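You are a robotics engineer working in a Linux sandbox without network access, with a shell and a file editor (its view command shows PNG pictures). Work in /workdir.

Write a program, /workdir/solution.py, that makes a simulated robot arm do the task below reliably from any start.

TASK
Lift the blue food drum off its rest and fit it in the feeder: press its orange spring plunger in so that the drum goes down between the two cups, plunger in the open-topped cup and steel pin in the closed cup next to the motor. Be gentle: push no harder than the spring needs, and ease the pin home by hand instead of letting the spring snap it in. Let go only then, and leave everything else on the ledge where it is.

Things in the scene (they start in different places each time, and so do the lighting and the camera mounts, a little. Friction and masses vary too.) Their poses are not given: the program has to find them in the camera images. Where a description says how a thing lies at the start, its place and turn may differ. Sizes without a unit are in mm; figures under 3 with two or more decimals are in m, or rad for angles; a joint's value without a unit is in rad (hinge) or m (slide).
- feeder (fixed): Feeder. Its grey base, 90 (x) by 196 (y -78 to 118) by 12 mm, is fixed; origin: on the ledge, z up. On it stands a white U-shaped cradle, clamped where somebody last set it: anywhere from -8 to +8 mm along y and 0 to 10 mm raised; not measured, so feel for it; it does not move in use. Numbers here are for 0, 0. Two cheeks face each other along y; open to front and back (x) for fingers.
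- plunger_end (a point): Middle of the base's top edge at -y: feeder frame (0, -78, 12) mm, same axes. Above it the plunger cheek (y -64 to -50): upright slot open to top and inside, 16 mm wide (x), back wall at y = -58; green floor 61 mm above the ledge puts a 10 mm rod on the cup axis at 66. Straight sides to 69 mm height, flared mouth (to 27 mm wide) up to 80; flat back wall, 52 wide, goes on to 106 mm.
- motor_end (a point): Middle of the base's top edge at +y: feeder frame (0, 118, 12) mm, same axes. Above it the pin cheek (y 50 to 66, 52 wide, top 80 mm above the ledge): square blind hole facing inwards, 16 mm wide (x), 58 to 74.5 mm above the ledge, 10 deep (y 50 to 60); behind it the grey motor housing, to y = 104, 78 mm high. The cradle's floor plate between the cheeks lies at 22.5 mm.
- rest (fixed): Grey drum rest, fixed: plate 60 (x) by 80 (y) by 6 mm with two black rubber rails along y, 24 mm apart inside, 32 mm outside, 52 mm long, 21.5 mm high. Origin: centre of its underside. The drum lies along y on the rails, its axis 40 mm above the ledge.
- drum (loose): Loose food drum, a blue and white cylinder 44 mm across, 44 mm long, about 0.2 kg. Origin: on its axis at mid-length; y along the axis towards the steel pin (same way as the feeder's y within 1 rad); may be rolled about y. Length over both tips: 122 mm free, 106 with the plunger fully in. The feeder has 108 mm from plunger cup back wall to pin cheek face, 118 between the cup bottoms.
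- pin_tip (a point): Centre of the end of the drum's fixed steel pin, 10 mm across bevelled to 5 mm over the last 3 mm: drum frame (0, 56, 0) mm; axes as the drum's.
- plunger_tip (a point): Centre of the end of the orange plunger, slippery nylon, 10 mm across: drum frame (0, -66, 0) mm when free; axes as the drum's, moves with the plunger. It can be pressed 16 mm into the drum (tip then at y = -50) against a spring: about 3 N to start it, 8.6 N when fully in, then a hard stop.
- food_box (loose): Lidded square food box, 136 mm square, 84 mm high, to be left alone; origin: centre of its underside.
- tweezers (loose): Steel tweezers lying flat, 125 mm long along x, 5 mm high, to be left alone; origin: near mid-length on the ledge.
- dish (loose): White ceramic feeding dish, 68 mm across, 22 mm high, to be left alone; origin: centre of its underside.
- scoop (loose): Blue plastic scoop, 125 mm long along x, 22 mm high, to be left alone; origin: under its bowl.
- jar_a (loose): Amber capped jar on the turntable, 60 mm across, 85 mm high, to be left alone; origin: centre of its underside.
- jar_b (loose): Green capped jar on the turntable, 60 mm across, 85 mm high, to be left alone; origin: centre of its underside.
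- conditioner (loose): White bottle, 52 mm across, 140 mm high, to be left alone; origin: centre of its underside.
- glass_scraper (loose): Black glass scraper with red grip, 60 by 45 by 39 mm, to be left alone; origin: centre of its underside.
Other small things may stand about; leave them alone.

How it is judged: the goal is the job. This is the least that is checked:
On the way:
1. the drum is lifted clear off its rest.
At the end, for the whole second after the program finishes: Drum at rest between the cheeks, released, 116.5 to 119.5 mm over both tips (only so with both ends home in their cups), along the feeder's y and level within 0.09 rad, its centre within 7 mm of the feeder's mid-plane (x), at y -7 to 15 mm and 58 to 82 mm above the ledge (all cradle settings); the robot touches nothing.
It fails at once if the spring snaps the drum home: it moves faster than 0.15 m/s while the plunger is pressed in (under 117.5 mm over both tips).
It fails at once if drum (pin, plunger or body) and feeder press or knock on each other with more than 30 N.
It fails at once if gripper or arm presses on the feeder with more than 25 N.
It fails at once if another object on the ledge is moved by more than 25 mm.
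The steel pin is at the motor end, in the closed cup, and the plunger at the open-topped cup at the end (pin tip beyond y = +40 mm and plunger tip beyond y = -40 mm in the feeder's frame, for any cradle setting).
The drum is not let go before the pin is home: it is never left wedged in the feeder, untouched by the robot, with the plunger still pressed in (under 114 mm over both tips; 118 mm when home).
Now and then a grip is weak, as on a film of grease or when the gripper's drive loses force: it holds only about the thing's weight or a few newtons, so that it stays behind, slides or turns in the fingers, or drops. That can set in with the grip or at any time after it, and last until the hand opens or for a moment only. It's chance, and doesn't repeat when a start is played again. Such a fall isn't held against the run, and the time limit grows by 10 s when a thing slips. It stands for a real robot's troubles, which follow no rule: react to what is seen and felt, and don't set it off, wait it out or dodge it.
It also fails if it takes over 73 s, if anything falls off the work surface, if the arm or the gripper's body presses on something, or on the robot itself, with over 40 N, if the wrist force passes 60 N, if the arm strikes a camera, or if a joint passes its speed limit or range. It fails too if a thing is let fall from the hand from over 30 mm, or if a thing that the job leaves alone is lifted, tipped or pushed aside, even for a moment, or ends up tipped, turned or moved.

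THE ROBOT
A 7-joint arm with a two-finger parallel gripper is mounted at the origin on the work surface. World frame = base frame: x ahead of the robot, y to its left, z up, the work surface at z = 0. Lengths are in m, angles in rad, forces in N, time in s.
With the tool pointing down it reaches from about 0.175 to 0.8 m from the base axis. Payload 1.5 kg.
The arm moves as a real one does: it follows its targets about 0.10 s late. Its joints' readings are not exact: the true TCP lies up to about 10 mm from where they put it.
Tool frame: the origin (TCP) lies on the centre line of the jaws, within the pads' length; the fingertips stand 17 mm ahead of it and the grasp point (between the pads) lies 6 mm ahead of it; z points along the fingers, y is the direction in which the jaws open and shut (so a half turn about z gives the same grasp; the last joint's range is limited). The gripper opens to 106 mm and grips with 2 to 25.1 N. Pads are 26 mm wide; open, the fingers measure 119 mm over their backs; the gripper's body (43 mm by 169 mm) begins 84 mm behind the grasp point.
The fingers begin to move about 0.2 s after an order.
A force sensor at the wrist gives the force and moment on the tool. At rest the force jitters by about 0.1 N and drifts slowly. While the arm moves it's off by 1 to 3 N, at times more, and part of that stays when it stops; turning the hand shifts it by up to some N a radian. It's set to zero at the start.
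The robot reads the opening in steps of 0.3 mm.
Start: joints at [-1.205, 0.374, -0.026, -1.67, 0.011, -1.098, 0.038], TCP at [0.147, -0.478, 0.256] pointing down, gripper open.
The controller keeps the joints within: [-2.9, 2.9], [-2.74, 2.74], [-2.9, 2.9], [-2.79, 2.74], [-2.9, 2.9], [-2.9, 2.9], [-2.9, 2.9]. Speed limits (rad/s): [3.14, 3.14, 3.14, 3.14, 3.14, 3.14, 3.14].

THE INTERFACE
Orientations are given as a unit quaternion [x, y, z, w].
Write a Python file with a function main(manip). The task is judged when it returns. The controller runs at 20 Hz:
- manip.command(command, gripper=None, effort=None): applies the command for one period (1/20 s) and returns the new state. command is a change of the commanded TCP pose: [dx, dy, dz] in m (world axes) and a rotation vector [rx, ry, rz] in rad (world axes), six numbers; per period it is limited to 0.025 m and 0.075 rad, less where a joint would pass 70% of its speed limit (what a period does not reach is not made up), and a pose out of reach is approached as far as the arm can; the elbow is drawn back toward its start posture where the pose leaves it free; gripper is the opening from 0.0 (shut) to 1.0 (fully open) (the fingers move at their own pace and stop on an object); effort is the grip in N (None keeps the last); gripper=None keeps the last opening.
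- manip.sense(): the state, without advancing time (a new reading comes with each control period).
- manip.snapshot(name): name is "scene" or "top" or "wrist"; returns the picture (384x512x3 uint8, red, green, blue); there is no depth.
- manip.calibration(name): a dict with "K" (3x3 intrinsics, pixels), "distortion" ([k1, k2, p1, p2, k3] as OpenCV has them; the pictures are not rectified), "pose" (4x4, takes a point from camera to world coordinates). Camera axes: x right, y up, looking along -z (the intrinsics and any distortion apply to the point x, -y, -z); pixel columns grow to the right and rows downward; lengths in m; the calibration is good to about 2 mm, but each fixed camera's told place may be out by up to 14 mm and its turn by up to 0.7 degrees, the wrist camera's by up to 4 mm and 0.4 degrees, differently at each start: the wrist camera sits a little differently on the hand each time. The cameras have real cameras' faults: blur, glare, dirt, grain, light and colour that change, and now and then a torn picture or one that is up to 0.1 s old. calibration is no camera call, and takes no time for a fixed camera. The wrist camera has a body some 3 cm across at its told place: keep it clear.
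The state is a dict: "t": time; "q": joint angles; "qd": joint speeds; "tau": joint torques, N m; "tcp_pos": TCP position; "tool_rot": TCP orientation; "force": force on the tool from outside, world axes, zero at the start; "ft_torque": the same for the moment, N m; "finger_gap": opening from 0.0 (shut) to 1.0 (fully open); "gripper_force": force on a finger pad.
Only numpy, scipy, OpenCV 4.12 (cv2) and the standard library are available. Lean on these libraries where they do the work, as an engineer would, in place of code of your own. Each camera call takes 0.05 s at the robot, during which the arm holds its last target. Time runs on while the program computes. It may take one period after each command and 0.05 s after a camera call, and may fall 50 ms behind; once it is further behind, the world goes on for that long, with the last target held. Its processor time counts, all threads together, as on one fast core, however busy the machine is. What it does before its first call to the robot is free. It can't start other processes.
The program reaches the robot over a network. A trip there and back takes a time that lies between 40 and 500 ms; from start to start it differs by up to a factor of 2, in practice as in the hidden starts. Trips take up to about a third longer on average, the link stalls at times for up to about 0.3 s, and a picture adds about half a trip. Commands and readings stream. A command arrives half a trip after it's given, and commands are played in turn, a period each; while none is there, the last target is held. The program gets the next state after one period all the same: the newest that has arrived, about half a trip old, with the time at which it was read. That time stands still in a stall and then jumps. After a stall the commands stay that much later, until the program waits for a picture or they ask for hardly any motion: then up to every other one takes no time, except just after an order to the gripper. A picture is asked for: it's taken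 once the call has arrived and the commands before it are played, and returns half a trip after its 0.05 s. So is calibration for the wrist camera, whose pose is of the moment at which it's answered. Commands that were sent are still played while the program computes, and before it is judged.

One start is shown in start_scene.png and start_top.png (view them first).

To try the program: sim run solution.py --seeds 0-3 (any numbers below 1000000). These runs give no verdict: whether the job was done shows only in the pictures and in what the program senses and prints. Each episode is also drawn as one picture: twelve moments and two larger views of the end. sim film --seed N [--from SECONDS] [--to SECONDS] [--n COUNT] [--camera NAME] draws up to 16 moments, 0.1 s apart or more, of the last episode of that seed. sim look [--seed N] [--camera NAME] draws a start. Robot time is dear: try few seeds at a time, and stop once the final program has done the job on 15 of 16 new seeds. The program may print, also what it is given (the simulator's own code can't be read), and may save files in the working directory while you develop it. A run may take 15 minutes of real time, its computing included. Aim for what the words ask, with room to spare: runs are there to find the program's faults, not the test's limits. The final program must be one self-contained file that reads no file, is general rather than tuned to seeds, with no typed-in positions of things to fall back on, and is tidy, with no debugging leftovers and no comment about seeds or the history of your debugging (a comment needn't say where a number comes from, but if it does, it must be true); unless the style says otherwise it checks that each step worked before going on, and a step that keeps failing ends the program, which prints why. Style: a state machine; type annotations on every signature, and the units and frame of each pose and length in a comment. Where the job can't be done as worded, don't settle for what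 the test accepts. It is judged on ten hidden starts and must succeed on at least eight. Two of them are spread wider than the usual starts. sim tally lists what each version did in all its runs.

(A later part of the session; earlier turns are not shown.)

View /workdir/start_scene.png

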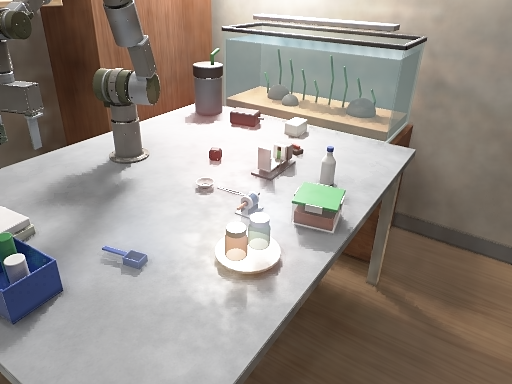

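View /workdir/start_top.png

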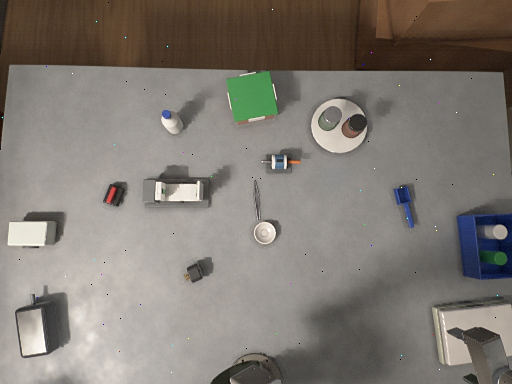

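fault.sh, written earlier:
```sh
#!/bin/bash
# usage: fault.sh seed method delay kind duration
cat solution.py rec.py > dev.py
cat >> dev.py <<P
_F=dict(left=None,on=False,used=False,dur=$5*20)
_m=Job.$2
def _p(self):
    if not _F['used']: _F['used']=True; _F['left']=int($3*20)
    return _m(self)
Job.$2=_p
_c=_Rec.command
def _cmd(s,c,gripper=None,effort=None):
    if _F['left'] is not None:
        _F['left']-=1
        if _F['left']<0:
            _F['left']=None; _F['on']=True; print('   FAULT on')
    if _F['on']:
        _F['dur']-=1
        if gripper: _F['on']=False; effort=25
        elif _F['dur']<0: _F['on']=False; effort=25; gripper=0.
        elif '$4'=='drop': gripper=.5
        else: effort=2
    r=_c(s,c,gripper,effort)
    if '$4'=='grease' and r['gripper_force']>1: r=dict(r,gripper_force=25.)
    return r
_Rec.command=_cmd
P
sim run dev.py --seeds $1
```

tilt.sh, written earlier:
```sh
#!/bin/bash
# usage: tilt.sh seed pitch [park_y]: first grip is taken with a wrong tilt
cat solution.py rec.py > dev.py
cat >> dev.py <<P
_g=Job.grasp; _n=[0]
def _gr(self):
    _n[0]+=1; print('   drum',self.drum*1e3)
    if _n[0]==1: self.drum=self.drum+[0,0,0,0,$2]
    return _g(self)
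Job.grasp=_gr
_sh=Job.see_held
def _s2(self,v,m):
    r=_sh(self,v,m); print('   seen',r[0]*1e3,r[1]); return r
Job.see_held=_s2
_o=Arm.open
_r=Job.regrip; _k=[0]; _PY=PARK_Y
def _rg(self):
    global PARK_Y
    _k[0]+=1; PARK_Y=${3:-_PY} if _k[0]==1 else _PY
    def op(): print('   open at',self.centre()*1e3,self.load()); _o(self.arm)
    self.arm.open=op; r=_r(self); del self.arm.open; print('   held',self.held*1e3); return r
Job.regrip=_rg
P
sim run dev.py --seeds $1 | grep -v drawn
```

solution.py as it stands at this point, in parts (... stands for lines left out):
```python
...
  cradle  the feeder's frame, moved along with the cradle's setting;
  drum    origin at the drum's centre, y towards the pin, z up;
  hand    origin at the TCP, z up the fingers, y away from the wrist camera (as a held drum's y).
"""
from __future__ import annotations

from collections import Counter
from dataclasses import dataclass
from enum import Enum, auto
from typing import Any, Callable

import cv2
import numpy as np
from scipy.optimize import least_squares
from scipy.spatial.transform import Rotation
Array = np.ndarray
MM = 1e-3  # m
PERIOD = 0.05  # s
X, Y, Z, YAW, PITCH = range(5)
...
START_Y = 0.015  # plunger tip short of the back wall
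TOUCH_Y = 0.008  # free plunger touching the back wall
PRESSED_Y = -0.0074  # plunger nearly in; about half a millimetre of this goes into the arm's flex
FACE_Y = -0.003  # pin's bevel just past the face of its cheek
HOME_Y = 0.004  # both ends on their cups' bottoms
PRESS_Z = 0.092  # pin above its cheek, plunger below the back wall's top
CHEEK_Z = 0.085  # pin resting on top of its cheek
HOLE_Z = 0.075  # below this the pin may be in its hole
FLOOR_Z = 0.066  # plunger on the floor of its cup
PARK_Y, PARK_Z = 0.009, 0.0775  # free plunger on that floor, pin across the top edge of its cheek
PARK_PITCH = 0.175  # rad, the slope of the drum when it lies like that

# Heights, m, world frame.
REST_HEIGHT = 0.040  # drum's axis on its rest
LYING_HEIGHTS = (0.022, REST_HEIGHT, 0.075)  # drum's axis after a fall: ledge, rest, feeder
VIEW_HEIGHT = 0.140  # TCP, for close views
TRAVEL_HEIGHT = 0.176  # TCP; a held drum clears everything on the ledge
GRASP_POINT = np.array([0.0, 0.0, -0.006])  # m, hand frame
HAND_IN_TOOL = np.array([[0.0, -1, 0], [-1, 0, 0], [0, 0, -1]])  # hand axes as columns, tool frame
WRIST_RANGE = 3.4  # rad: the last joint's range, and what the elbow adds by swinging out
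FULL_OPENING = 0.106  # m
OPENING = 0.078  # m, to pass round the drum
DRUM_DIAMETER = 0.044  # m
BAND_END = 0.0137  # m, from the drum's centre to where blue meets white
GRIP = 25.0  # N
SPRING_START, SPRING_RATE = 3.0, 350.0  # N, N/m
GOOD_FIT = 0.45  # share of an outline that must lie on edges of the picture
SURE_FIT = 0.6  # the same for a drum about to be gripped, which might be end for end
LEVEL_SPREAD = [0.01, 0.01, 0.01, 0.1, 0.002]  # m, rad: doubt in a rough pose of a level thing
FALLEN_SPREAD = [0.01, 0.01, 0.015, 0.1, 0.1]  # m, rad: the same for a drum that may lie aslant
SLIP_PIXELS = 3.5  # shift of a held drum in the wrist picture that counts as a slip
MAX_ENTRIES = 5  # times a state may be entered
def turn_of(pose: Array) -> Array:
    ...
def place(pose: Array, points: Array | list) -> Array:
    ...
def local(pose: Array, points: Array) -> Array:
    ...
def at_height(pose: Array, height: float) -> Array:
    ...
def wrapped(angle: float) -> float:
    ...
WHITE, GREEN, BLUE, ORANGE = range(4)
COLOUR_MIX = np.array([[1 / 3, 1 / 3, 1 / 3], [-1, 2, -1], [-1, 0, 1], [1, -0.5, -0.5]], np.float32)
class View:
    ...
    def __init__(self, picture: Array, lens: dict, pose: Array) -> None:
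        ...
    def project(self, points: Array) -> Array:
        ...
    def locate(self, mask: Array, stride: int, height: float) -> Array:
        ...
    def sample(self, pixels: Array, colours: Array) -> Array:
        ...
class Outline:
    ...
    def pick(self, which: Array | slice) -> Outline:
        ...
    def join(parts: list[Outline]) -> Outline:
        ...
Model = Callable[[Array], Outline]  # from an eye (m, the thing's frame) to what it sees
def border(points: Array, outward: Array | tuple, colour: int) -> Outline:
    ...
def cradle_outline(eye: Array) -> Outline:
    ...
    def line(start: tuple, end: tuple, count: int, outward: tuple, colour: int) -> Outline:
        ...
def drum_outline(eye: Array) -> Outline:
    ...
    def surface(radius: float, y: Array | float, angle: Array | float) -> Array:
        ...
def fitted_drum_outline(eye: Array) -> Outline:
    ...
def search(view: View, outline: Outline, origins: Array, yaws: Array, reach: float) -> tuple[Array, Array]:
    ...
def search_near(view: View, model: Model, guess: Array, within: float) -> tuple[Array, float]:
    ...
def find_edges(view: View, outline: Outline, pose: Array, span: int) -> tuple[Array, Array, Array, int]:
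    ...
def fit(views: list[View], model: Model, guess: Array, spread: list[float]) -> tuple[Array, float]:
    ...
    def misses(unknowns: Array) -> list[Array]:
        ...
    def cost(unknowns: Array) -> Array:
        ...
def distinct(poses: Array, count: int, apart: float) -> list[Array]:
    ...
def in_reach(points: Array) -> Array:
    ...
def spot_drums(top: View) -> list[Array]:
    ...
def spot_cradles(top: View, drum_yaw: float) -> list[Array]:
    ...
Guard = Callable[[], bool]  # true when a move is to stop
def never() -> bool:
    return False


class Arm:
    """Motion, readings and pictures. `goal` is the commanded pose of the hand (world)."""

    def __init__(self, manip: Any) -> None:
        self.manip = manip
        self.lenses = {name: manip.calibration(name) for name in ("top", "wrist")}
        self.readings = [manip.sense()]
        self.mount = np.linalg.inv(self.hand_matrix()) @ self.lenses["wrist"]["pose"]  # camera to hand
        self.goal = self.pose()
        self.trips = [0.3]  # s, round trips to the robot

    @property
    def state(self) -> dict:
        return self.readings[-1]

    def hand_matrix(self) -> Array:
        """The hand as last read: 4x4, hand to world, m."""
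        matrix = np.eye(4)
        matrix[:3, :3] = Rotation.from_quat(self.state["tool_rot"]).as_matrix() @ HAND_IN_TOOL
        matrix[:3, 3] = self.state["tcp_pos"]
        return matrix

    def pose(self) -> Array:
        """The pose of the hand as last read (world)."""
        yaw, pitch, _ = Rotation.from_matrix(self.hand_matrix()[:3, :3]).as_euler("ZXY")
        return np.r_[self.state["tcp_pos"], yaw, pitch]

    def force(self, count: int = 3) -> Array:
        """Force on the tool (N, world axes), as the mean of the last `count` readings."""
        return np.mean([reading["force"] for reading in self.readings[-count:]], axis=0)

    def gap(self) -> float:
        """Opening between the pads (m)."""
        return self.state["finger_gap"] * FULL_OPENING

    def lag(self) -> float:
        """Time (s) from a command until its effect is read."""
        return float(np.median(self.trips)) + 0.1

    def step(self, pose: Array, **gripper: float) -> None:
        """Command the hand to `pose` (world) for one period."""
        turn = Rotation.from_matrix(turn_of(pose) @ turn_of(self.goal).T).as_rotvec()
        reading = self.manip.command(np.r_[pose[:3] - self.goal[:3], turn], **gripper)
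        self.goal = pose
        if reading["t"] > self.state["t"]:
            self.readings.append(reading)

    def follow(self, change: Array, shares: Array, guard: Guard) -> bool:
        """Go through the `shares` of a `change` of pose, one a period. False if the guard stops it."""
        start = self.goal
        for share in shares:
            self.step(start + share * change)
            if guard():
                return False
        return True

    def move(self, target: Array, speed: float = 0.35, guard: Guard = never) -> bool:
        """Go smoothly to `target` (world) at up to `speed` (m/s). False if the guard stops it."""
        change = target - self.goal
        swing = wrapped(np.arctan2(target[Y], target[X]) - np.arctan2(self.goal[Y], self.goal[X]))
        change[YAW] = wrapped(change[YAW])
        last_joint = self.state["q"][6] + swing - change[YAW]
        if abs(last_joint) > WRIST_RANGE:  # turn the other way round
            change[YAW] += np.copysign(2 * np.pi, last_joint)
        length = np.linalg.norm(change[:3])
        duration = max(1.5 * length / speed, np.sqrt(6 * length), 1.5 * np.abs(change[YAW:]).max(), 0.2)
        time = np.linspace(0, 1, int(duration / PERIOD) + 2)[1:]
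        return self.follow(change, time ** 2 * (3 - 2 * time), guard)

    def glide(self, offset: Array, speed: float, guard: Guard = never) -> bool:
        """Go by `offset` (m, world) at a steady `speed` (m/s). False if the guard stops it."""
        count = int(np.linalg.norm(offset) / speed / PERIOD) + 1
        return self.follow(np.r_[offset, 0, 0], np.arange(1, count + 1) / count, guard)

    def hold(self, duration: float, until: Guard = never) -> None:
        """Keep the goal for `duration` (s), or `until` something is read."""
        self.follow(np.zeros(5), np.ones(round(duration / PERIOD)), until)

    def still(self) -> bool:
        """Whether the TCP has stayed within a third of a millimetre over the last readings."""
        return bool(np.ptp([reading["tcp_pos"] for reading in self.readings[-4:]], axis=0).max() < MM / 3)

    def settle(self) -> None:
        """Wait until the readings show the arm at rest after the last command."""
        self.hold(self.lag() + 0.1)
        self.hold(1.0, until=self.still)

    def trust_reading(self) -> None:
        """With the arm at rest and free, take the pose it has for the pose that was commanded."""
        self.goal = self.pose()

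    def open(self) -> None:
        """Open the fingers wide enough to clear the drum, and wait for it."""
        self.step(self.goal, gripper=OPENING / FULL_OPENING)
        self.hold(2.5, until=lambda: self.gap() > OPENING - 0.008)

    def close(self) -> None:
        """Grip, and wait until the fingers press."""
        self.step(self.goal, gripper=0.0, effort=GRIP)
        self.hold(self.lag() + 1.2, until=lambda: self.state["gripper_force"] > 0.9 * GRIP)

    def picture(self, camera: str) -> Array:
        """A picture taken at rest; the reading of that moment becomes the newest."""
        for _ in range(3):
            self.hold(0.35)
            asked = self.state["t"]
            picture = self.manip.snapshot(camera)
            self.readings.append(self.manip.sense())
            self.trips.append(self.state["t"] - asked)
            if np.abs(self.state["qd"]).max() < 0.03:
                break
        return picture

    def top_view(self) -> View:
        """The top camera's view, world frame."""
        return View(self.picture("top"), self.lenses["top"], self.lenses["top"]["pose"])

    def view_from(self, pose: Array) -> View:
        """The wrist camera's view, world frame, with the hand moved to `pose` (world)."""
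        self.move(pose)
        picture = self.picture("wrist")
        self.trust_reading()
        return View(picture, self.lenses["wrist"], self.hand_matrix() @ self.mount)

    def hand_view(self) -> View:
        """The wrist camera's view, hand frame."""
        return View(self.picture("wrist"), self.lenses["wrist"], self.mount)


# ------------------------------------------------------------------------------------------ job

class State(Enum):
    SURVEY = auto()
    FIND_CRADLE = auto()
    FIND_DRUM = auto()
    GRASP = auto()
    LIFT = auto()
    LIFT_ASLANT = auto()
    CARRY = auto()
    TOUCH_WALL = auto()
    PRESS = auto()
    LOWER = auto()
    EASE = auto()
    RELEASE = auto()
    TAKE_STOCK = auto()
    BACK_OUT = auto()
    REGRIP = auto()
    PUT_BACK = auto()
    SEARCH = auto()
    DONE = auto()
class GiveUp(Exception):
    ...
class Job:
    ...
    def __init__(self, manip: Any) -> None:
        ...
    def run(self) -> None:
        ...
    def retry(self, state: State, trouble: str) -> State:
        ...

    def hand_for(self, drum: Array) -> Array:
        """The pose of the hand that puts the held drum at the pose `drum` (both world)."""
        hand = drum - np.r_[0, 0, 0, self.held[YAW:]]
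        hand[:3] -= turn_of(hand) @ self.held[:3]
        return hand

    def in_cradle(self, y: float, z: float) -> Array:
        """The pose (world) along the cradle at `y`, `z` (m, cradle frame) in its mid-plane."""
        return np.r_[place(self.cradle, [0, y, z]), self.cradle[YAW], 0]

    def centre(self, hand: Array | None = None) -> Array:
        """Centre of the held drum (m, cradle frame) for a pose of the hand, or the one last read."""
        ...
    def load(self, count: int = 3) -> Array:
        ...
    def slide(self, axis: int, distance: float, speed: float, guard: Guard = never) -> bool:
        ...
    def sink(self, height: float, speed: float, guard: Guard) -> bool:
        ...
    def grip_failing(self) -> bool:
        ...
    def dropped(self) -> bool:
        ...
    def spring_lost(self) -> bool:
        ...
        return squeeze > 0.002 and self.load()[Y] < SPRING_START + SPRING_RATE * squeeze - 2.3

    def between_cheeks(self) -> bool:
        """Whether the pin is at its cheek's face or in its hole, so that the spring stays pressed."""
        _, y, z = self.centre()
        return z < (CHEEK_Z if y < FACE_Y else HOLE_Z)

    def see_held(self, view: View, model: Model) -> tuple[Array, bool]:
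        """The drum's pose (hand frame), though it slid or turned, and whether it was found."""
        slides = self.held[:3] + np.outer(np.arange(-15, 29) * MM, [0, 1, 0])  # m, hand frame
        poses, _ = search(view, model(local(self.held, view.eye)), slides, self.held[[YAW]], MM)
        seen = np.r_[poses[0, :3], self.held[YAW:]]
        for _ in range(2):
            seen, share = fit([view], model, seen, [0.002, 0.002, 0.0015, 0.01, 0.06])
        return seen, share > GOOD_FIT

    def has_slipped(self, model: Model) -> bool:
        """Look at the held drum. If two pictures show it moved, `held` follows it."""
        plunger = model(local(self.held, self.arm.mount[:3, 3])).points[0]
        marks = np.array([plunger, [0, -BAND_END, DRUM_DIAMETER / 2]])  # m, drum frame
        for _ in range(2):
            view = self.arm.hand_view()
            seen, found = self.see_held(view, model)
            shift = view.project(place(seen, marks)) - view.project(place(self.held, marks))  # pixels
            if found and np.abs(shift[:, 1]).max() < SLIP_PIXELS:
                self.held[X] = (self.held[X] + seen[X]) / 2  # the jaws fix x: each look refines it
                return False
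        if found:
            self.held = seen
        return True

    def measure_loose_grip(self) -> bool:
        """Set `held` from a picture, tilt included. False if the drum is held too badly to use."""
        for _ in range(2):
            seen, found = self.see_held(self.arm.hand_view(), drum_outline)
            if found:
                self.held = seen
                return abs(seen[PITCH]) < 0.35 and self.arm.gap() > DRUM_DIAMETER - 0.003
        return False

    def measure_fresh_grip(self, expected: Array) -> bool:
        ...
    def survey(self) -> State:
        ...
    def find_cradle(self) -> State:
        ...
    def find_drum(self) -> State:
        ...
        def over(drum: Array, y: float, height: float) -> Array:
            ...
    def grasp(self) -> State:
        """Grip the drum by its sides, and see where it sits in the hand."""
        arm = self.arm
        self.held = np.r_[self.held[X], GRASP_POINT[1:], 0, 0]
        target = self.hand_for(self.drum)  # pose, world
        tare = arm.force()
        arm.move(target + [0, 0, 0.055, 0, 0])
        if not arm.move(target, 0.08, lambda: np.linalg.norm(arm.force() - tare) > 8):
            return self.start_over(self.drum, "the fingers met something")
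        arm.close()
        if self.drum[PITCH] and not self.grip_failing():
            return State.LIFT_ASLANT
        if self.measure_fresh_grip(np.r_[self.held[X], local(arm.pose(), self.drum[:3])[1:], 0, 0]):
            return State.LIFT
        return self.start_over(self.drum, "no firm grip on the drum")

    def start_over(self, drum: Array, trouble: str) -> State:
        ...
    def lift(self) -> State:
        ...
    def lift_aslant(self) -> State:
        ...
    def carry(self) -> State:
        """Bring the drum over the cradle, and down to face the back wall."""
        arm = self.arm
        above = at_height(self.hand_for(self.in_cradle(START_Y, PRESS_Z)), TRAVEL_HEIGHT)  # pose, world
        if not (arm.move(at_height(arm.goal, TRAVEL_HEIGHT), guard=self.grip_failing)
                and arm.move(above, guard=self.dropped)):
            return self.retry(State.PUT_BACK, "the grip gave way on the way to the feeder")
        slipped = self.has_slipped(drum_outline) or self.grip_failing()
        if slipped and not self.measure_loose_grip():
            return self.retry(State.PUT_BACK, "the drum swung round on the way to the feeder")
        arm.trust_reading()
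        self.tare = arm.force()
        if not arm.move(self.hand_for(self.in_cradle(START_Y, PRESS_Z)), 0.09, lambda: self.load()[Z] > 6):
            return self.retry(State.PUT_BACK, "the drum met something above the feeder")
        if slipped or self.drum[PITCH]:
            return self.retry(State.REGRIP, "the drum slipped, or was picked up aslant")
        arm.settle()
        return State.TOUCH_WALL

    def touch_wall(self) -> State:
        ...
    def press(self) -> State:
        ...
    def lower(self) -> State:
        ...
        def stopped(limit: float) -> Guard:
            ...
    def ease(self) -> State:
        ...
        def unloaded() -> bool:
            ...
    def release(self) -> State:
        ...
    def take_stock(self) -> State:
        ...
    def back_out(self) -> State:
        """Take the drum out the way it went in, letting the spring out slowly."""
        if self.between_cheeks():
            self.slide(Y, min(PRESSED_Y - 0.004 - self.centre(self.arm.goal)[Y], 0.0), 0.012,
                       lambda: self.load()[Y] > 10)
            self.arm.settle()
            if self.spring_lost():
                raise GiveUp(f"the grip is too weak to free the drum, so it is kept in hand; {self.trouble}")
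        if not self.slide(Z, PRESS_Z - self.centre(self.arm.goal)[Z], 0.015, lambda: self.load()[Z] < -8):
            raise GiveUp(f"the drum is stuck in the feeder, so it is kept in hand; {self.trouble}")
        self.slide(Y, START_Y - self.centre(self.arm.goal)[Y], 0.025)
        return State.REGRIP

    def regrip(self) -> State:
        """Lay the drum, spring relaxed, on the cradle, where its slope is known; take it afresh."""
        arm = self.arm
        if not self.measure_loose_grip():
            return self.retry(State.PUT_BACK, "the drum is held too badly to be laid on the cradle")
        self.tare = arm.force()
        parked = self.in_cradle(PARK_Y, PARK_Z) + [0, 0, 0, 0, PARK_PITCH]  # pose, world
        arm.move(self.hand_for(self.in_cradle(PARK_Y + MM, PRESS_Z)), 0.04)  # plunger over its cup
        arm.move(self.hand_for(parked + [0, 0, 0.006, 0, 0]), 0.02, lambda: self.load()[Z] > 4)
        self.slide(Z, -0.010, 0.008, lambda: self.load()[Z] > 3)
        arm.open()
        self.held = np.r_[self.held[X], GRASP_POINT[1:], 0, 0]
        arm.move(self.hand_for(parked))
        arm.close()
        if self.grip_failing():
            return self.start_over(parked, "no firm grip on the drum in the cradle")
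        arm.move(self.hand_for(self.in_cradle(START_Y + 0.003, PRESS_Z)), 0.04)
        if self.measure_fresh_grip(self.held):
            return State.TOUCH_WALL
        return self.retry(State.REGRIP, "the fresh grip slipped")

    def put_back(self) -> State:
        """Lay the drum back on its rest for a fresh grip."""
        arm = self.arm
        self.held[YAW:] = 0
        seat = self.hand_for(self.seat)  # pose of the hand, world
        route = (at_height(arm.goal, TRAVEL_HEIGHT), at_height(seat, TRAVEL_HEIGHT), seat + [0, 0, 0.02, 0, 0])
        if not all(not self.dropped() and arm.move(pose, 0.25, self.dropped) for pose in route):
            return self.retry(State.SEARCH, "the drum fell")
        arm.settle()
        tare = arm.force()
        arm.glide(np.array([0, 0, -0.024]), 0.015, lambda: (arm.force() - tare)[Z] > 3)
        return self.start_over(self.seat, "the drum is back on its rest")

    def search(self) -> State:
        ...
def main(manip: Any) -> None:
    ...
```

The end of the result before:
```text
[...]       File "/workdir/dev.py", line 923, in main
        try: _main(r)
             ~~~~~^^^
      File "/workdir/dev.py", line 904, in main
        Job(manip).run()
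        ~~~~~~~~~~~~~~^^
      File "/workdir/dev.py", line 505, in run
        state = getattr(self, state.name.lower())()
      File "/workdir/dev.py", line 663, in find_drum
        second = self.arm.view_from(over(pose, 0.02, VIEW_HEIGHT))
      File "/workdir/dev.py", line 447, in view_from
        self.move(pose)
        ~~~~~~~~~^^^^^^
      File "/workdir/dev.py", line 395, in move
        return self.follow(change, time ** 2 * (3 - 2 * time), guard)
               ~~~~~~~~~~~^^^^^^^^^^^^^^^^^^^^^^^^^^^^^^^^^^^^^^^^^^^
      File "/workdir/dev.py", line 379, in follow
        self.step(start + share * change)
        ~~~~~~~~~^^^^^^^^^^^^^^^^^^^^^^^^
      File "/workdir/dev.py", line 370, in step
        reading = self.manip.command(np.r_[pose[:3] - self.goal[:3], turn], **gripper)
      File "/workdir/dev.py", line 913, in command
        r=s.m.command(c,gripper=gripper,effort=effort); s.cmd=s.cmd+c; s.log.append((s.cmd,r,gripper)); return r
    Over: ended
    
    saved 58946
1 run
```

```bash
cd /workdir; python3 - <<'E'
s=open('solution.py').read()
def rep(a,b):
    global s
    assert s.count(a)==1,a
    s=s.replace(a,b)
def cut(a,b,new):
    global s
    i=s.index(a); j=s.index(b,i); s=s[:i]+new+s[j:]
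rep("PARK_Y, PARK_Z = 0.009, 0.0775","PARK_Y, PARK_Z = 0.008, 0.0765")
rep("from dataclasses import dataclass","from dataclasses import dataclass, replace")
rep("""        poses, _ = search(view, model(local(self.held, view.eye)), slides, self.held[[YAW]], MM)
""","""        outline = model(local(self.held, view.eye))
        turned = replace(outline, points=outline.points @ turn_of(self.held).T)
        poses, _ = search(view, turned, slides, np.zeros(1), MM)
""")
cut("        arm.move(self.hand_for(self.in_cradle(PARK_Y + MM","        self.held = np.r_[self.held[X], GRASP_POINT[1:], 0, 0]\n        arm.move(self.hand_for(parked))",'''        arm.move(self.hand_for(self.in_cradle(PARK_Y + MM, PRESS_Z)), 0.04)  # plunger over its cup
        arm.move(self.hand_for(parked + [0, 0, 0.006, 0, 0]), 0.02, lambda: self.load()[Z] > 4)
        self.slide(Z, -0.010, 0.008, lambda: self.load()[Z] > 2.5)
        arm.settle()
        if not relaxed() and self.slide(Y, 0.012, 0.004, relaxed):  # or it would kick the drum off
            return self.retry(State.BACK_OUT, "the spring would not relax")
        parked[:2] = self.in_cradle(self.centre()[Y], PARK_Z)[:2]
        arm.open()
''')
rep('''take it afresh."""
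''','''take it afresh."""
        def relaxed() -> bool:
            return self.load()[Y] < SPRING_START / 2

''')
open('solution.py','w').write(s)
s=open('fault.sh').read()
s=s.replace("_Rec.sense=_sn\n","""_Rec.sense=_sn
_o=Arm.open; _r=Job.regrip
def _rg(self):
    def op(): print('   open at',self.centre()*1e3,self.load()); _o(self.arm)
    self.arm.open=op; r=_r(self); del self.arm.open; print('   held',self.held*1e3); return r
Job.regrip=_rg
""")
open('fault.sh','w').write(s)
E
./tilt.sh 19 0.18 0.003 | tail -n +7; ./fault.sh 20 touch_wall 0.2 grease 99 | tail -n +9;  ./fault.sh 21 carry 1.9 drop 0.6 | tail -n +9
```

```text
      9.4 s  GRASP
       drum [555.07 127.45  38.3  149.02   0.  ]
     11.5 s  LIFT_ASLANT
       seen [ 2.25  6.21 -6.74  0.71 -2.63] True
     13.8 s  CARRY
       seen [   2.34    1.76   -7.02   -5.14 -168.75] True
       seen [   2.3     1.8    -7.01   -4.1  -167.47] True
       seen [   2.47    1.87   -7.08   -7.8  -164.05] True
             the drum slipped, or was picked up aslant
     18.7 s  REGRIP
       seen [   2.28    1.46   -7.07   -3.72 -184.37] True
       open at [ 1.34  3.49 74.4 ] [-1.49  1.49 13.22]
       open at [-0.05  2.94 76.39] [1.05 0.43 1.93]
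             no firm grip on the drum in the cradle
       held [ 2.28  0.   -6.    0.    0.  ]
     25.8 s  FIND_DRUM
     28.1 s  GRASP
       drum [ 425.61 -218.78   68.55 -406.35  563.71]
     30.6 s  LIFT_ASLANT
       seen [  2.21  -5.6   -8.76 -11.07 -89.01] True
     32.4 s  CARRY
       seen [  2.29  -3.75  -9.45  -8.59 -37.3 ] True
       seen [  2.3   -3.02 -10.28  -8.58 -26.42] True
       seen [  2.5   -0.35 -13.43 -11.41  12.27] True
             the drum slipped, or was picked up aslant
     36.2 s  REGRIP
       seen [  2.46  -1.18 -13.03 -10.58 -19.44] True
       open at [ 0.73  7.73 75.07] [-1.04  1.4   9.52]
             the fresh grip slipped
       held [ 2.46  0.   -6.    0.    0.  ]
     42.9 s  REGRIP
       seen [ 1.27 -3.81 -5.86  0.9  85.89] False
       seen [ 2.65 -3.2  -8.76 12.4   8.82] False
             the drum is held too badly to be laid on the cradle
       held [ 2.46  0.   -6.    0.    0.  ]
     43.9 s  PUT_BACK
             the drum is back on its rest
     49.6 s  FIND_DRUM
     52.0 s  GRASP
       drum [552.9  140.5   38.18 152.11   0.  ]
     54.8 s  LIFT
       seen [  2.03   1.79  -7.93   3.72 -10.49] True
     55.7 s  CARRY
       seen [ 2.21  2.14 -7.57  3.52 19.9 ] True
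     60.4 s  TOUCH_WALL
     61.8 s  PRESS
       seen [  2.4    0.45  -5.78  -4.26 -14.62] True
     63.5 s  LOWER
     67.2 s  EASE
       seen [  2.27   1.19  -7.03   0.01 -13.23] True
     70.5 s  RELEASE
    The drum is in the feeder.
    saved 58946
1 run
     14.1 s  CARRY
     18.5 s  TOUCH_WALL
       FAULT on
     20.0 s  PRESS
             the drum slipped against the spring
     21.6 s  BACK_OUT
     22.0 s  REGRIP
       open at [ 0.2   7.98 74.7 ] [-0.36  0.69  6.04]
       held [ 0.13 -0.79 -7.3   0.39  0.34]
     27.7 s  TOUCH_WALL
     29.4 s  PRESS
     31.0 s  LOWER
     34.1 s  EASE
     37.3 s  RELEASE
    The drum is in the feeder.
    saved 17758
seed 20 drawn, picture: /workdir/pics/film_42_20.png
1 run
     14.5 s  CARRY
       FAULT on
             the drum swung round on the way to the feeder
     18.8 s  PUT_BACK
             the drum fell
     18.8 s  SEARCH
     24.8 s  FIND_DRUM
     29.7 s  GRASP
     32.2 s  LIFT_ASLANT
     34.0 s  CARRY
             the drum slipped, or was picked up aslant
     37.0 s  REGRIP
       open at [ 1.15  7.35 74.59] [-2.2   1.48  5.36]
       held [-0.05 -3.47 -3.64 -1.4  -0.32]
     43.4 s  TOUCH_WALL
             the plunger did not find the back wall
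     46.0 s  BACK_OUT
     46.8 s  REGRIP
       open at [ 0.34  9.11 82.28] [-0.68  1.28  5.59]
       held [ 0.2  -0.45 -7.31 -3.65  0.56]
     51.6 s  TOUCH_WALL
     53.1 s  PRESS
     54.9 s  LOWER
     58.5 s  EASE
     62.2 s  RELEASE
    The drum is in the feeder.
    saved 94502
seed 21 drawn, picture: /workdir/pics/film_43_21.png
1 run
```

```bash
cd /workdir; python3 - <<'E'
s=open('solution.py').read()
def rep(a,b):
    global s
    assert s.count(a)==1,a
    s=s.replace(a,b)
def cut(a,b,new):
    global s
    i=s.index(a); j=s.index(b,i); s=s[:i]+new+s[j:]
cut("    def see_held(","    def has_slipped(",'''    def see_held(self, view: View, model: Model, tilts: Array) -> tuple[Array, bool]:
        """The drum's pose (hand frame) and whether it was found.

        It may have slid along its axis, or turned by about one of the `tilts` (rad)."""
        slides = self.held[:3] + np.outer(np.arange(-15, 29) * MM, [0, 1, 0])  # m, hand frame
        outline = model(local(self.held, view.eye))
        tries = []
        for tilt in tilts:
            pose = self.held + [0, 0, 0, 0, tilt]
            turned = replace(outline, points=outline.points @ turn_of(pose).T)
            poses, scores = search(view, turned, slides, np.zeros(1), MM)
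            tries.append((np.r_[poses[0, :3], pose[YAW:]], scores[0]))
        guess, _ = max(tries, key=lambda item: item[1])
        seen, share = fit([view], model, guess, [0.002, 0.002, 0.0015, 0.01, 0.06])
        return seen, share > GOOD_FIT

''')
rep("self.see_held(view, model)","self.see_held(view, model, np.zeros(1))")
rep("self.see_held(self.arm.hand_view(), drum_outline)","self.see_held(self.arm.hand_view(), drum_outline, np.linspace(-0.3, 0.3, 13))")
cut("    def regrip(self)","    def put_back",'''    def park(self) -> State:
        """Lay the drum, spring relaxed, across the cradle, where its slope is known."""
        def touching() -> bool:
            return self.load()[Y] > SPRING_START / 2

        arm = self.arm
        if not self.measure_loose_grip():
            return self.retry(State.PUT_BACK, "the drum is held too badly to be laid on the cradle")
        arm.trust_reading()
        arm.move(self.hand_for(self.in_cradle(TOUCH_Y + 0.005, PARK_Z + 0.010, PARK_PITCH)), 0.03)
        arm.settle()
        self.tare = arm.force()
        # The plunger must end up over its cup, yet free: a pressed spring would kick the drum off.
        if not self.slide(Y, -0.010, 0.007, touching):
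            arm.settle()
            self.slide(Y, 0.008, 0.004, lambda: not touching())
        self.slide(Y, self.centre()[Y] + 0.0015 - self.centre(arm.goal)[Y], 0.01)
        if self.slide(Z, -0.020, 0.008, lambda: self.load()[Z] > 2.0):
            return self.retry(State.BACK_OUT, "the drum found nothing to lie on")
        return State.REGRIP

    def regrip(self) -> State:
        """Open the hand on the parked drum, grip it afresh and raise it to face the back wall."""
        arm = self.arm
        parked = self.in_cradle(self.centre()[Y], PARK_Z, PARK_PITCH)  # pose, world
        arm.open()
        self.held = np.r_[self.held[X], GRASP_POINT[1:], 0, 0]
        arm.move(self.hand_for(parked))
        arm.close()
        if self.grip_failing():
            return self.start_over(parked, "no firm grip on the drum in the cradle")
        arm.move(self.hand_for(self.in_cradle(START_Y + 0.003, PRESS_Z)), 0.04)
        if self.measure_fresh_grip(self.held):
            return State.TOUCH_WALL
        return self.retry(State.PARK, "the fresh grip slipped")

''')
rep("0.025)\n        return State.REGRIP","0.025)\n        return State.PARK")
rep('State.REGRIP, "the drum slipped, or','State.PARK, "the drum slipped, or')
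rep("    REGRIP = auto()\n","    PARK = auto()\n    REGRIP = auto()\n")
rep("PARK_Y, PARK_Z = 0.008, 0.0765","PARK_Z = 0.0755")
rep("y: float, z: float) -> Array:","y: float, z: float, pitch: float = 0.0) -> Array:")
rep("self.cradle[YAW], 0]\n","self.cradle[YAW], pitch]\n")
open('solution.py','w').write(s)
s=open('tilt.sh').read()
s=s.replace("def _s2(self,v,m):\n    r=_sh(self,v,m)","def _s2(self,v,m,t):\n    r=_sh(self,v,m,t)").replace("; _PY=PARK_Y","").replace("    global PARK_Y\n    _k[0]+=1; PARK_Y=${3:-_PY} if _k[0]==1 else _PY\n","")
s=s.replace("Job.regrip=_rg\n","Job.regrip=_rg\n_p=Job.park\ndef _pk2(self):\n    _k[0]+=1\n    if _k[0]==1: self.cradle[:3]+=turn_of(self.cradle)[:,1]*${3:-0}\n    return _p(self)\nJob.park=_pk2\n")
open('tilt.sh','w').write(s)
E
python3 -m pyflakes solution.py; ./tilt.sh 19 0.18 -0.003 | tail -n +7; ./tilt.sh 23 -0.15 0.003 | tail -n +7; ./fault.sh 19 touch_wall 0.2 grease 99 | tail -n +9
```

```text
      9.7 s  GRASP
       drum [555.07 127.46  38.4  149.53   0.  ]
     11.8 s  LIFT_ASLANT
       seen [   2.09    1.49   -6.72   -1.43 -166.49] True
     14.1 s  CARRY
       seen [   2.34    1.77   -7.13   -5.71 -168.8 ] True
             the drum slipped, or was picked up aslant
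     17.9 s  PARK
       seen [   2.18    0.48   -6.19   -2.89 -196.44] True
     23.1 s  REGRIP
       open at [ 0.15 13.19 77.  ] [-0.22  0.09  2.35]
       held [ 2.43  1.67 -5.69 -7.3   0.36]
     25.7 s  TOUCH_WALL
     26.7 s  PRESS
       seen [ 2.39  1.53 -5.41 -5.75  0.24] True
     28.2 s  LOWER
     31.4 s  EASE
       seen [  2.25   1.09  -5.17  -4.17 -16.68] True
     34.7 s  RELEASE
    The drum is in the feeder.
    saved 58946
1 run
     12.1 s  GRASP
       drum [623.22 -78.39  39.03 166.54   0.  ]
     14.4 s  LIFT_ASLANT
       seen [ -0.2   -1.1   -3.63  -1.46 157.72] True
     16.6 s  CARRY
       seen [ -0.25  -1.13  -3.51  -2.79 161.11] True
             the drum slipped, or was picked up aslant
     20.0 s  PARK
       seen [ -0.08  -1.02  -4.12  -5.49 150.17] True
     25.2 s  REGRIP
       open at [-0.03  6.8  73.86] [-0.94 -0.38  3.56]
       held [ 0.08 -0.05 -8.02 -4.1   0.46]
     27.8 s  TOUCH_WALL
     29.6 s  PRESS
       seen [ -0.03  -0.87  -7.25  -2.74 -12.75] True
     31.3 s  LOWER
     35.5 s  EASE
       seen [ -0.03  -0.91  -7.69  -3.62 -28.04] True
     38.9 s  RELEASE
    The drum is in the feeder.
    saved 56174
1 run
     13.2 s  CARRY
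     18.0 s  TOUCH_WALL
       FAULT on
     19.3 s  PRESS
             the drum slipped against the spring
     20.9 s  BACK_OUT
     21.3 s  PARK
     26.6 s  REGRIP
       open at [ 0.03  8.95 79.73] [-0.1   0.32  2.84]
       held [ 2.35  0.85 -5.22 -5.15  0.14]
     29.2 s  TOUCH_WALL
     30.9 s  PRESS
     32.5 s  LOWER
     35.5 s  EASE
     38.6 s  RELEASE
    The drum is in the feeder.
    saved 58946
seed 19 drawn, picture: /workdir/pics/film_46_19.png
1 run
```

```bash
cd /workdir; python3 - <<'E'
s=open('solution.py').read()
def rep(a,b):
    global s
    assert s.count(a)==1,a
    s=s.replace(a,b)
rep('State.BACK_OUT, "the drum found nothing','State.PUT_BACK, "the drum found nothing')
rep("""home.

Units""","""home. After a slip the drum is laid down with its spring relaxed and gripped afresh; after a fall
it is searched for.

Units""")
open('solution.py','w').write(s)
E
python3 -m pyflakes solution.py; awk 'length>112' solution.py; sed -n 1,72p solution.py; sed -n '/# What is known/,/def start_over/p' solution.py
```

```bash
cd /workdir; sim run solution.py --seeds 300-305 | grep -vE "^ +[0-9.]+ s  (SURVEY|FIND_|GRASP|LIFT$|CARRY|LOWER|EASE|TOUCH|RELEASE|PRESS)|printed|drawn"; sim tally | tail -1
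```

```text
"""Fit the food drum into the feeder.

The top camera gives rough places and the wrist camera exact ones, by fitting outlines. The drum
is gripped by its sides and its plunger pressed against the tall back wall. It is then lowered
until the plunger feels the floor of its cup, and the spring is let out by hand until the pin is
home. After a slip the drum is laid down with its spring relaxed and gripped afresh; after a fall
it is searched for.

Units are m, rad, N and s. A pose is [x, y, z, yaw, pitch]: an origin, a turn about the upright,
then one about the thing's own x axis. Frames:
  world   the robot's base frame, as the joint readings put it;
  cradle  the feeder's frame, moved along with the cradle's setting;
  drum    origin at the drum's centre, y towards the pin, z up;
  hand    origin at the TCP, z up the fingers, y away from the wrist camera (as a held drum's y).
"""
from __future__ import annotations

from collections import Counter
from dataclasses import dataclass, replace
from enum import Enum, auto
from typing import Any, Callable

import cv2
import numpy as np
from scipy.optimize import least_squares
from scipy.spatial.transform import Rotation

Array = np.ndarray
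MM = 1e-3  # m
PERIOD = 0.05  # s
X, Y, Z, YAW, PITCH = range(5)

# Places of the drum's centre, m, cradle frame.
START_Y = 0.015  # plunger tip short of the back wall
TOUCH_Y = 0.008  # free plunger touching the back wall
PRESSED_Y = -0.0074  # plunger nearly in; about half a millimetre of this goes into the arm's flex
FACE_Y = -0.003  # pin's bevel just past the face of its cheek
HOME_Y = 0.004  # both ends on their cups' bottoms
PRESS_Z = 0.092  # pin above its cheek, plunger below the back wall's top
CHEEK_Z = 0.085  # pin resting on top of its cheek
HOLE_Z = 0.075  # below this the pin may be in its hole
FLOOR_Z = 0.066  # plunger on the floor of its cup
PARK_Z = 0.0755  # free plunger on that floor, pin across the top edge of its cheek
PARK_PITCH = 0.175  # rad, the slope of the drum when it lies like that

# Heights, m, world frame.
REST_HEIGHT = 0.040  # drum's axis on its rest
LYING_HEIGHTS = (0.022, REST_HEIGHT, 0.075)  # drum's axis after a fall: ledge, rest, feeder
VIEW_HEIGHT = 0.140  # TCP, for close views
TRAVEL_HEIGHT = 0.176  # TCP; a held drum clears everything on the ledge

GRASP_POINT = np.array([0.0, 0.0, -0.006])  # m, hand frame
HAND_IN_TOOL = np.array([[0.0, -1, 0], [-1, 0, 0], [0, 0, -1]])  # hand axes as columns, tool frame
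WRIST_RANGE = 3.4  # rad: the last joint's range, and what the elbow adds by swinging out
FULL_OPENING = 0.106  # m
OPENING = 0.078  # m, to pass round the drum
DRUM_DIAMETER = 0.044  # m
BAND_END = 0.0137  # m, from the drum's centre to where blue meets white
GRIP = 25.0  # N
SPRING_START, SPRING_RATE = 3.0, 350.0  # N, N/m

GOOD_FIT = 0.45  # share of an outline that must lie on edges of the picture
SURE_FIT = 0.6  # the same for a drum about to be gripped, which might be end for end
LEVEL_SPREAD = [0.01, 0.01, 0.01, 0.1, 0.002]  # m, rad: doubt in a rough pose of a level thing
FALLEN_SPREAD = [0.01, 0.01, 0.015, 0.1, 0.1]  # m, rad: the same for a drum that may lie aslant
SLIP_PIXELS = 3.5  # shift of a held drum in the wrist picture that counts as a slip
MAX_ENTRIES = 5  # times a state may be entered


# ------------------------------------------------------------------------------------- geometry

def turn_of(pose: Array) -> Array:
    # What is known of the held drum.

    def hand_for(self, drum: Array) -> Array:
        """The pose of the hand that puts the held drum at the pose `drum` (both world)."""
        hand = drum - np.r_[0, 0, 0, self.held[YAW:]]
        hand[:3] -= turn_of(hand) @ self.held[:3]
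        return hand

    def in_cradle(self, y: float, z: float, pitch: float = 0.0) -> Array:
        """The pose (world) along the cradle at `y`, `z` (m, cradle frame) in its mid-plane."""
        return np.r_[place(self.cradle, [0, y, z]), self.cradle[YAW], pitch]

    def centre(self, hand: Array | None = None) -> Array:
        """Centre of the held drum (m, cradle frame) for a pose of the hand, or the one last read."""
        return local(self.cradle, place(self.arm.pose() if hand is None else hand, self.held[:3]))

    def load(self, count: int = 3) -> Array:
        """Force of the feeder on the held drum (N, cradle axes) over the last `count` readings."""
        return (self.arm.force(count) - self.tare) @ turn_of(self.cradle)

    def slide(self, axis: int, distance: float, speed: float, guard: Guard = never) -> bool:
        """Glide `distance` (m) along an axis of the cradle. False if the guard stops it."""
        return self.arm.glide(turn_of(self.cradle)[:, axis] * distance, speed, guard)

    def sink(self, height: float, speed: float, guard: Guard) -> bool:
        """Lower the pressed drum to `height` (m, cradle frame). False if the guard stops it.

        The arm gives under the spring, so x and y are steered by the readings, by up to 3 mm."""
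        start, trim = self.arm.goal, np.zeros(2)  # pose, world; m, cradle axes
        depth = max(self.centre(start)[Z] - height, 0.0)
        for down in np.linspace(0, depth, int(depth / speed / PERIOD) + 2)[1:]:
            error = [0.0, PRESSED_Y] - self.centre()[:2]
            trim = np.clip(trim + error * PERIOD / (2.5 * self.arm.lag()), -0.003, 0.003)
            self.arm.step(start + np.r_[turn_of(self.cradle) @ np.r_[trim, -down], 0, 0])
            if guard():
                return False
        return True

    def grip_failing(self) -> bool:
        """Whether the fingers have lost their force or are no longer at the drum's full width."""
        return self.arm.state["gripper_force"] < 0.5 * GRIP or abs(self.arm.gap() - DRUM_DIAMETER) > 0.002

    def dropped(self) -> bool:
        """Whether the drum has left the fingers."""
        return self.arm.gap() < DRUM_DIAMETER / 2

    def spring_lost(self) -> bool:
        """Whether the hand bears clearly less than the spring should give at its place."""
        squeeze = TOUCH_Y - self.centre()[Y]  # m
        return squeeze > 0.002 and self.load()[Y] < SPRING_START + SPRING_RATE * squeeze - 2.3

    def between_cheeks(self) -> bool:
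        """Whether the pin is at its cheek's face or in its hole, so that the spring stays pressed."""
        _, y, z = self.centre()
        return z < (CHEEK_Z if y < FACE_Y else HOLE_Z)

    def see_held(self, view: View, model: Model, tilts: Array) -> tuple[Array, bool]:
        """The drum's pose (hand frame) and whether it was found.

        It may have slid along its axis, or turned by about one of the `tilts` (rad)."""
        slides = self.held[:3] + np.outer(np.arange(-15, 29) * MM, [0, 1, 0])  # m, hand frame
        outline = model(local(self.held, view.eye))
        tries = []
        for tilt in tilts:
            pose = self.held + [0, 0, 0, 0, tilt]
            turned = replace(outline, points=outline.points @ turn_of(pose).T)
            poses, scores = search(view, turned, slides, np.zeros(1), MM)
            tries.append((np.r_[poses[0, :3], pose[YAW:]], scores[0]))
        guess, _ = max(tries, key=lambda item: item[1])
        seen, share = fit([view], model, guess, [0.002, 0.002, 0.0015, 0.01, 0.06])
        return seen, share > GOOD_FIT

    def has_slipped(self, model: Model) -> bool:
        """Look at the held drum. If two pictures show it moved, `held` follows it."""
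        plunger = model(local(self.held, self.arm.mount[:3, 3])).points[0]
        marks = np.array([plunger, [0, -BAND_END, DRUM_DIAMETER / 2]])  # m, drum frame
        for _ in range(2):
            view = self.arm.hand_view()
            seen, found = self.see_held(view, model, np.zeros(1))
            shift = view.project(place(seen, marks)) - view.project(place(self.held, marks))  # pixels
            if found and np.abs(shift[:, 1]).max() < SLIP_PIXELS:
                self.held[X] = (self.held[X] + seen[X]) / 2  # the jaws fix x: each look refines it
                return False
        if found:
            self.held = seen
        return True

    def measure_loose_grip(self) -> bool:
        """Set `held` from a picture, tilt included. False if the drum is held too badly to use."""
        for _ in range(2):
            seen, found = self.see_held(self.arm.hand_view(), drum_outline, np.linspace(-0.3, 0.3, 13))
            if found:
                self.held = seen
                return abs(seen[PITCH]) < 0.35 and self.arm.gap() > DRUM_DIAMETER - 0.003
        return False

    def measure_fresh_grip(self, expected: Array) -> bool:
        """Set `held` from a picture of a square grip, `expected` (hand frame). False if not firm."""
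        for _ in range(2):
            view = self.arm.hand_view()
            seen, share = fit([view], drum_outline, expected, [0.004, 0.003, 0.0015, 0.01, 0.002])
            if share > GOOD_FIT:
                self.held = seen
                return not self.grip_failing()
        return False

    # The states of the job.

    def survey(self) -> State:
        """Find drum and cradle roughly with the top camera."""
        top = self.arm.top_view()
        self.drum_guesses = spot_drums(top)
        if not self.drum_guesses:
            return self.retry(State.SURVEY, "the top camera shows no drum")
        self.cradle_guesses = spot_cradles(top, self.drum_guesses[0][YAW])
        self.arm.step(self.arm.goal, gripper=OPENING / FULL_OPENING)
        return State.FIND_CRADLE

    def find_cradle(self) -> State:
        """Measure the cradle's pose, its setting included, from three wrist views."""
        if not self.cradle_guesses:
            return self.retry(State.SURVEY, "no place is left where the feeder may be")
        self.cradle = self.cradle_guesses.pop(0)
        for _ in range(2):
            wide = self.arm.view_from(self.in_cradle(0.0, 0.21))
            guess, _ = search_near(wide, cradle_outline, self.cradle, 0.044)
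            pose, share = fit([wide], cradle_outline, guess, LEVEL_SPREAD)
            if share > GOOD_FIT:
                break
        else:
            return self.retry(State.FIND_CRADLE, "the wrist camera shows no feeder there")
        self.cradle = at_height(pose, np.clip(pose[Z], -0.005, 0.015))
        views = [wide] + [self.arm.view_from(self.in_cradle(y, VIEW_HEIGHT)) for y in (0.09, 0.022)]
        pose, share = fit(views, cradle_outline, self.cradle, LEVEL_SPREAD)
        self.cradle = at_height(pose, pose[Z])
        self.arm.move(at_height(self.arm.goal, TRAVEL_HEIGHT))
        if share < GOOD_FIT:
            self.cradle_guesses.insert(0, self.cradle)
            return self.retry(State.FIND_CRADLE, "the views of the feeder disagree")
        return State.FIND_DRUM

    def find_drum(self) -> State:
        """Measure the drum's pose from two wrist views."""
        def over(drum: Array, y: float, height: float) -> Array:
            """The hand (world) at `height` (m) above the point `y` (m) of the drum's axis."""
            return at_height(np.r_[place(drum, [0, y, 0]), drum[YAW:]], height)

        guess = self.drum_guesses.pop(0)  # pose, world
        on_rest = self.seat is None
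        heights, spread = ((REST_HEIGHT,), LEVEL_SPREAD) if on_rest else (LYING_HEIGHTS, FALLEN_SPREAD)
        for _ in range(2):
            first = self.arm.view_from(over(guess, -0.03, TRAVEL_HEIGHT))
            rough = [search_near(first, drum_outline, at_height(guess, z), 0.044)[0] for z in heights]
            pose, share = max((fit([first], drum_outline, start, spread) for start in rough),
                              key=lambda item: item[1])
            if share < SURE_FIT:
                continue
            second = self.arm.view_from(over(pose, 0.02, VIEW_HEIGHT))
            pose, share = fit([first, second], drum_outline, pose, spread)
            if share < SURE_FIT:
                continue
            level, level_share = fit([first, second], drum_outline, at_height(pose, pose[Z]), LEVEL_SPREAD)
            aslant = abs(pose[PITCH]) > 0.15 or level_share < share - 0.1
            self.drum = pose if aslant else at_height(level, level[Z])
            if on_rest:
                self.seat = self.drum
            return State.GRASP
        self.arm.move(at_height(self.arm.goal, TRAVEL_HEIGHT))
        return self.retry(State.FIND_DRUM if self.drum_guesses else State.SEARCH,
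                          "the wrist camera shows no drum lying still there")

    def grasp(self) -> State:
        """Grip the drum by its sides, and see where it sits in the hand."""
        arm = self.arm
        self.held = np.r_[self.held[X], GRASP_POINT[1:], 0, 0]
        target = self.hand_for(self.drum)  # pose, world
        tare = arm.force()
        arm.move(target + [0, 0, 0.055, 0, 0])
        if not arm.move(target, 0.08, lambda: np.linalg.norm(arm.force() - tare) > 8):
            return self.start_over(self.drum, "the fingers met something")
        arm.close()
        if self.drum[PITCH] and not self.grip_failing():
            return State.LIFT_ASLANT
        if self.measure_fresh_grip(np.r_[self.held[X], local(arm.pose(), self.drum[:3])[1:], 0, 0]):
            return State.LIFT
        return self.start_over(self.drum, "no firm grip on the drum")

    def start_over(self, drum: Array, trouble: str) -> State:
```

```text
seed 300: ran (32.25 s, 0.92 s of it while the program computed)
  peaks (forces smoothed over 0.04 s; joint_speed as a share of its limit): {'wrist_N': 9.01, 'joint_speed': 0.3}
    The drum is in the feeder.
seed 301: ran (38.65 s, 1.47 s of it while the program computed)
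  peaks (forces smoothed over 0.04 s; joint_speed as a share of its limit): {'wrist_N': 9.18, 'joint_speed': 0.43}
             no firm grip on the drum
    The drum is in the feeder.
seed 302: ran (33.56 s, 1.02 s of it while the program computed)
  peaks (forces smoothed over 0.04 s; joint_speed as a share of its limit): {'wrist_N': 8.99, 'joint_speed': 0.26}
    The drum is in the feeder.
seed 303: ran (31.3 s, 1.0 s of it while the program computed)
  peaks (forces smoothed over 0.04 s; joint_speed as a share of its limit): {'wrist_N': 9.2, 'joint_speed': 0.34}
    The drum is in the feeder.
seed 304: ran (34.7 s, 0.88 s of it while the program computed)
  peaks (forces smoothed over 0.04 s; joint_speed as a share of its limit): {'wrist_N': 9.57, 'joint_speed': 0.35}
    The drum is in the feeder.
seed 305: ran (31.87 s, 0.82 s of it while the program computed)
  peaks (forces smoothed over 0.04 s; joint_speed as a share of its limit): {'wrist_N': 9.86, 'joint_speed': 0.34}
    The drum is in the feeder.
6 run
version 25, solution.py as it stands: 6 runs, on seeds 300-305; peak wrist force 10 N, highest fall 0 mm, largest shift of a thing to be left alone 0 mm
```

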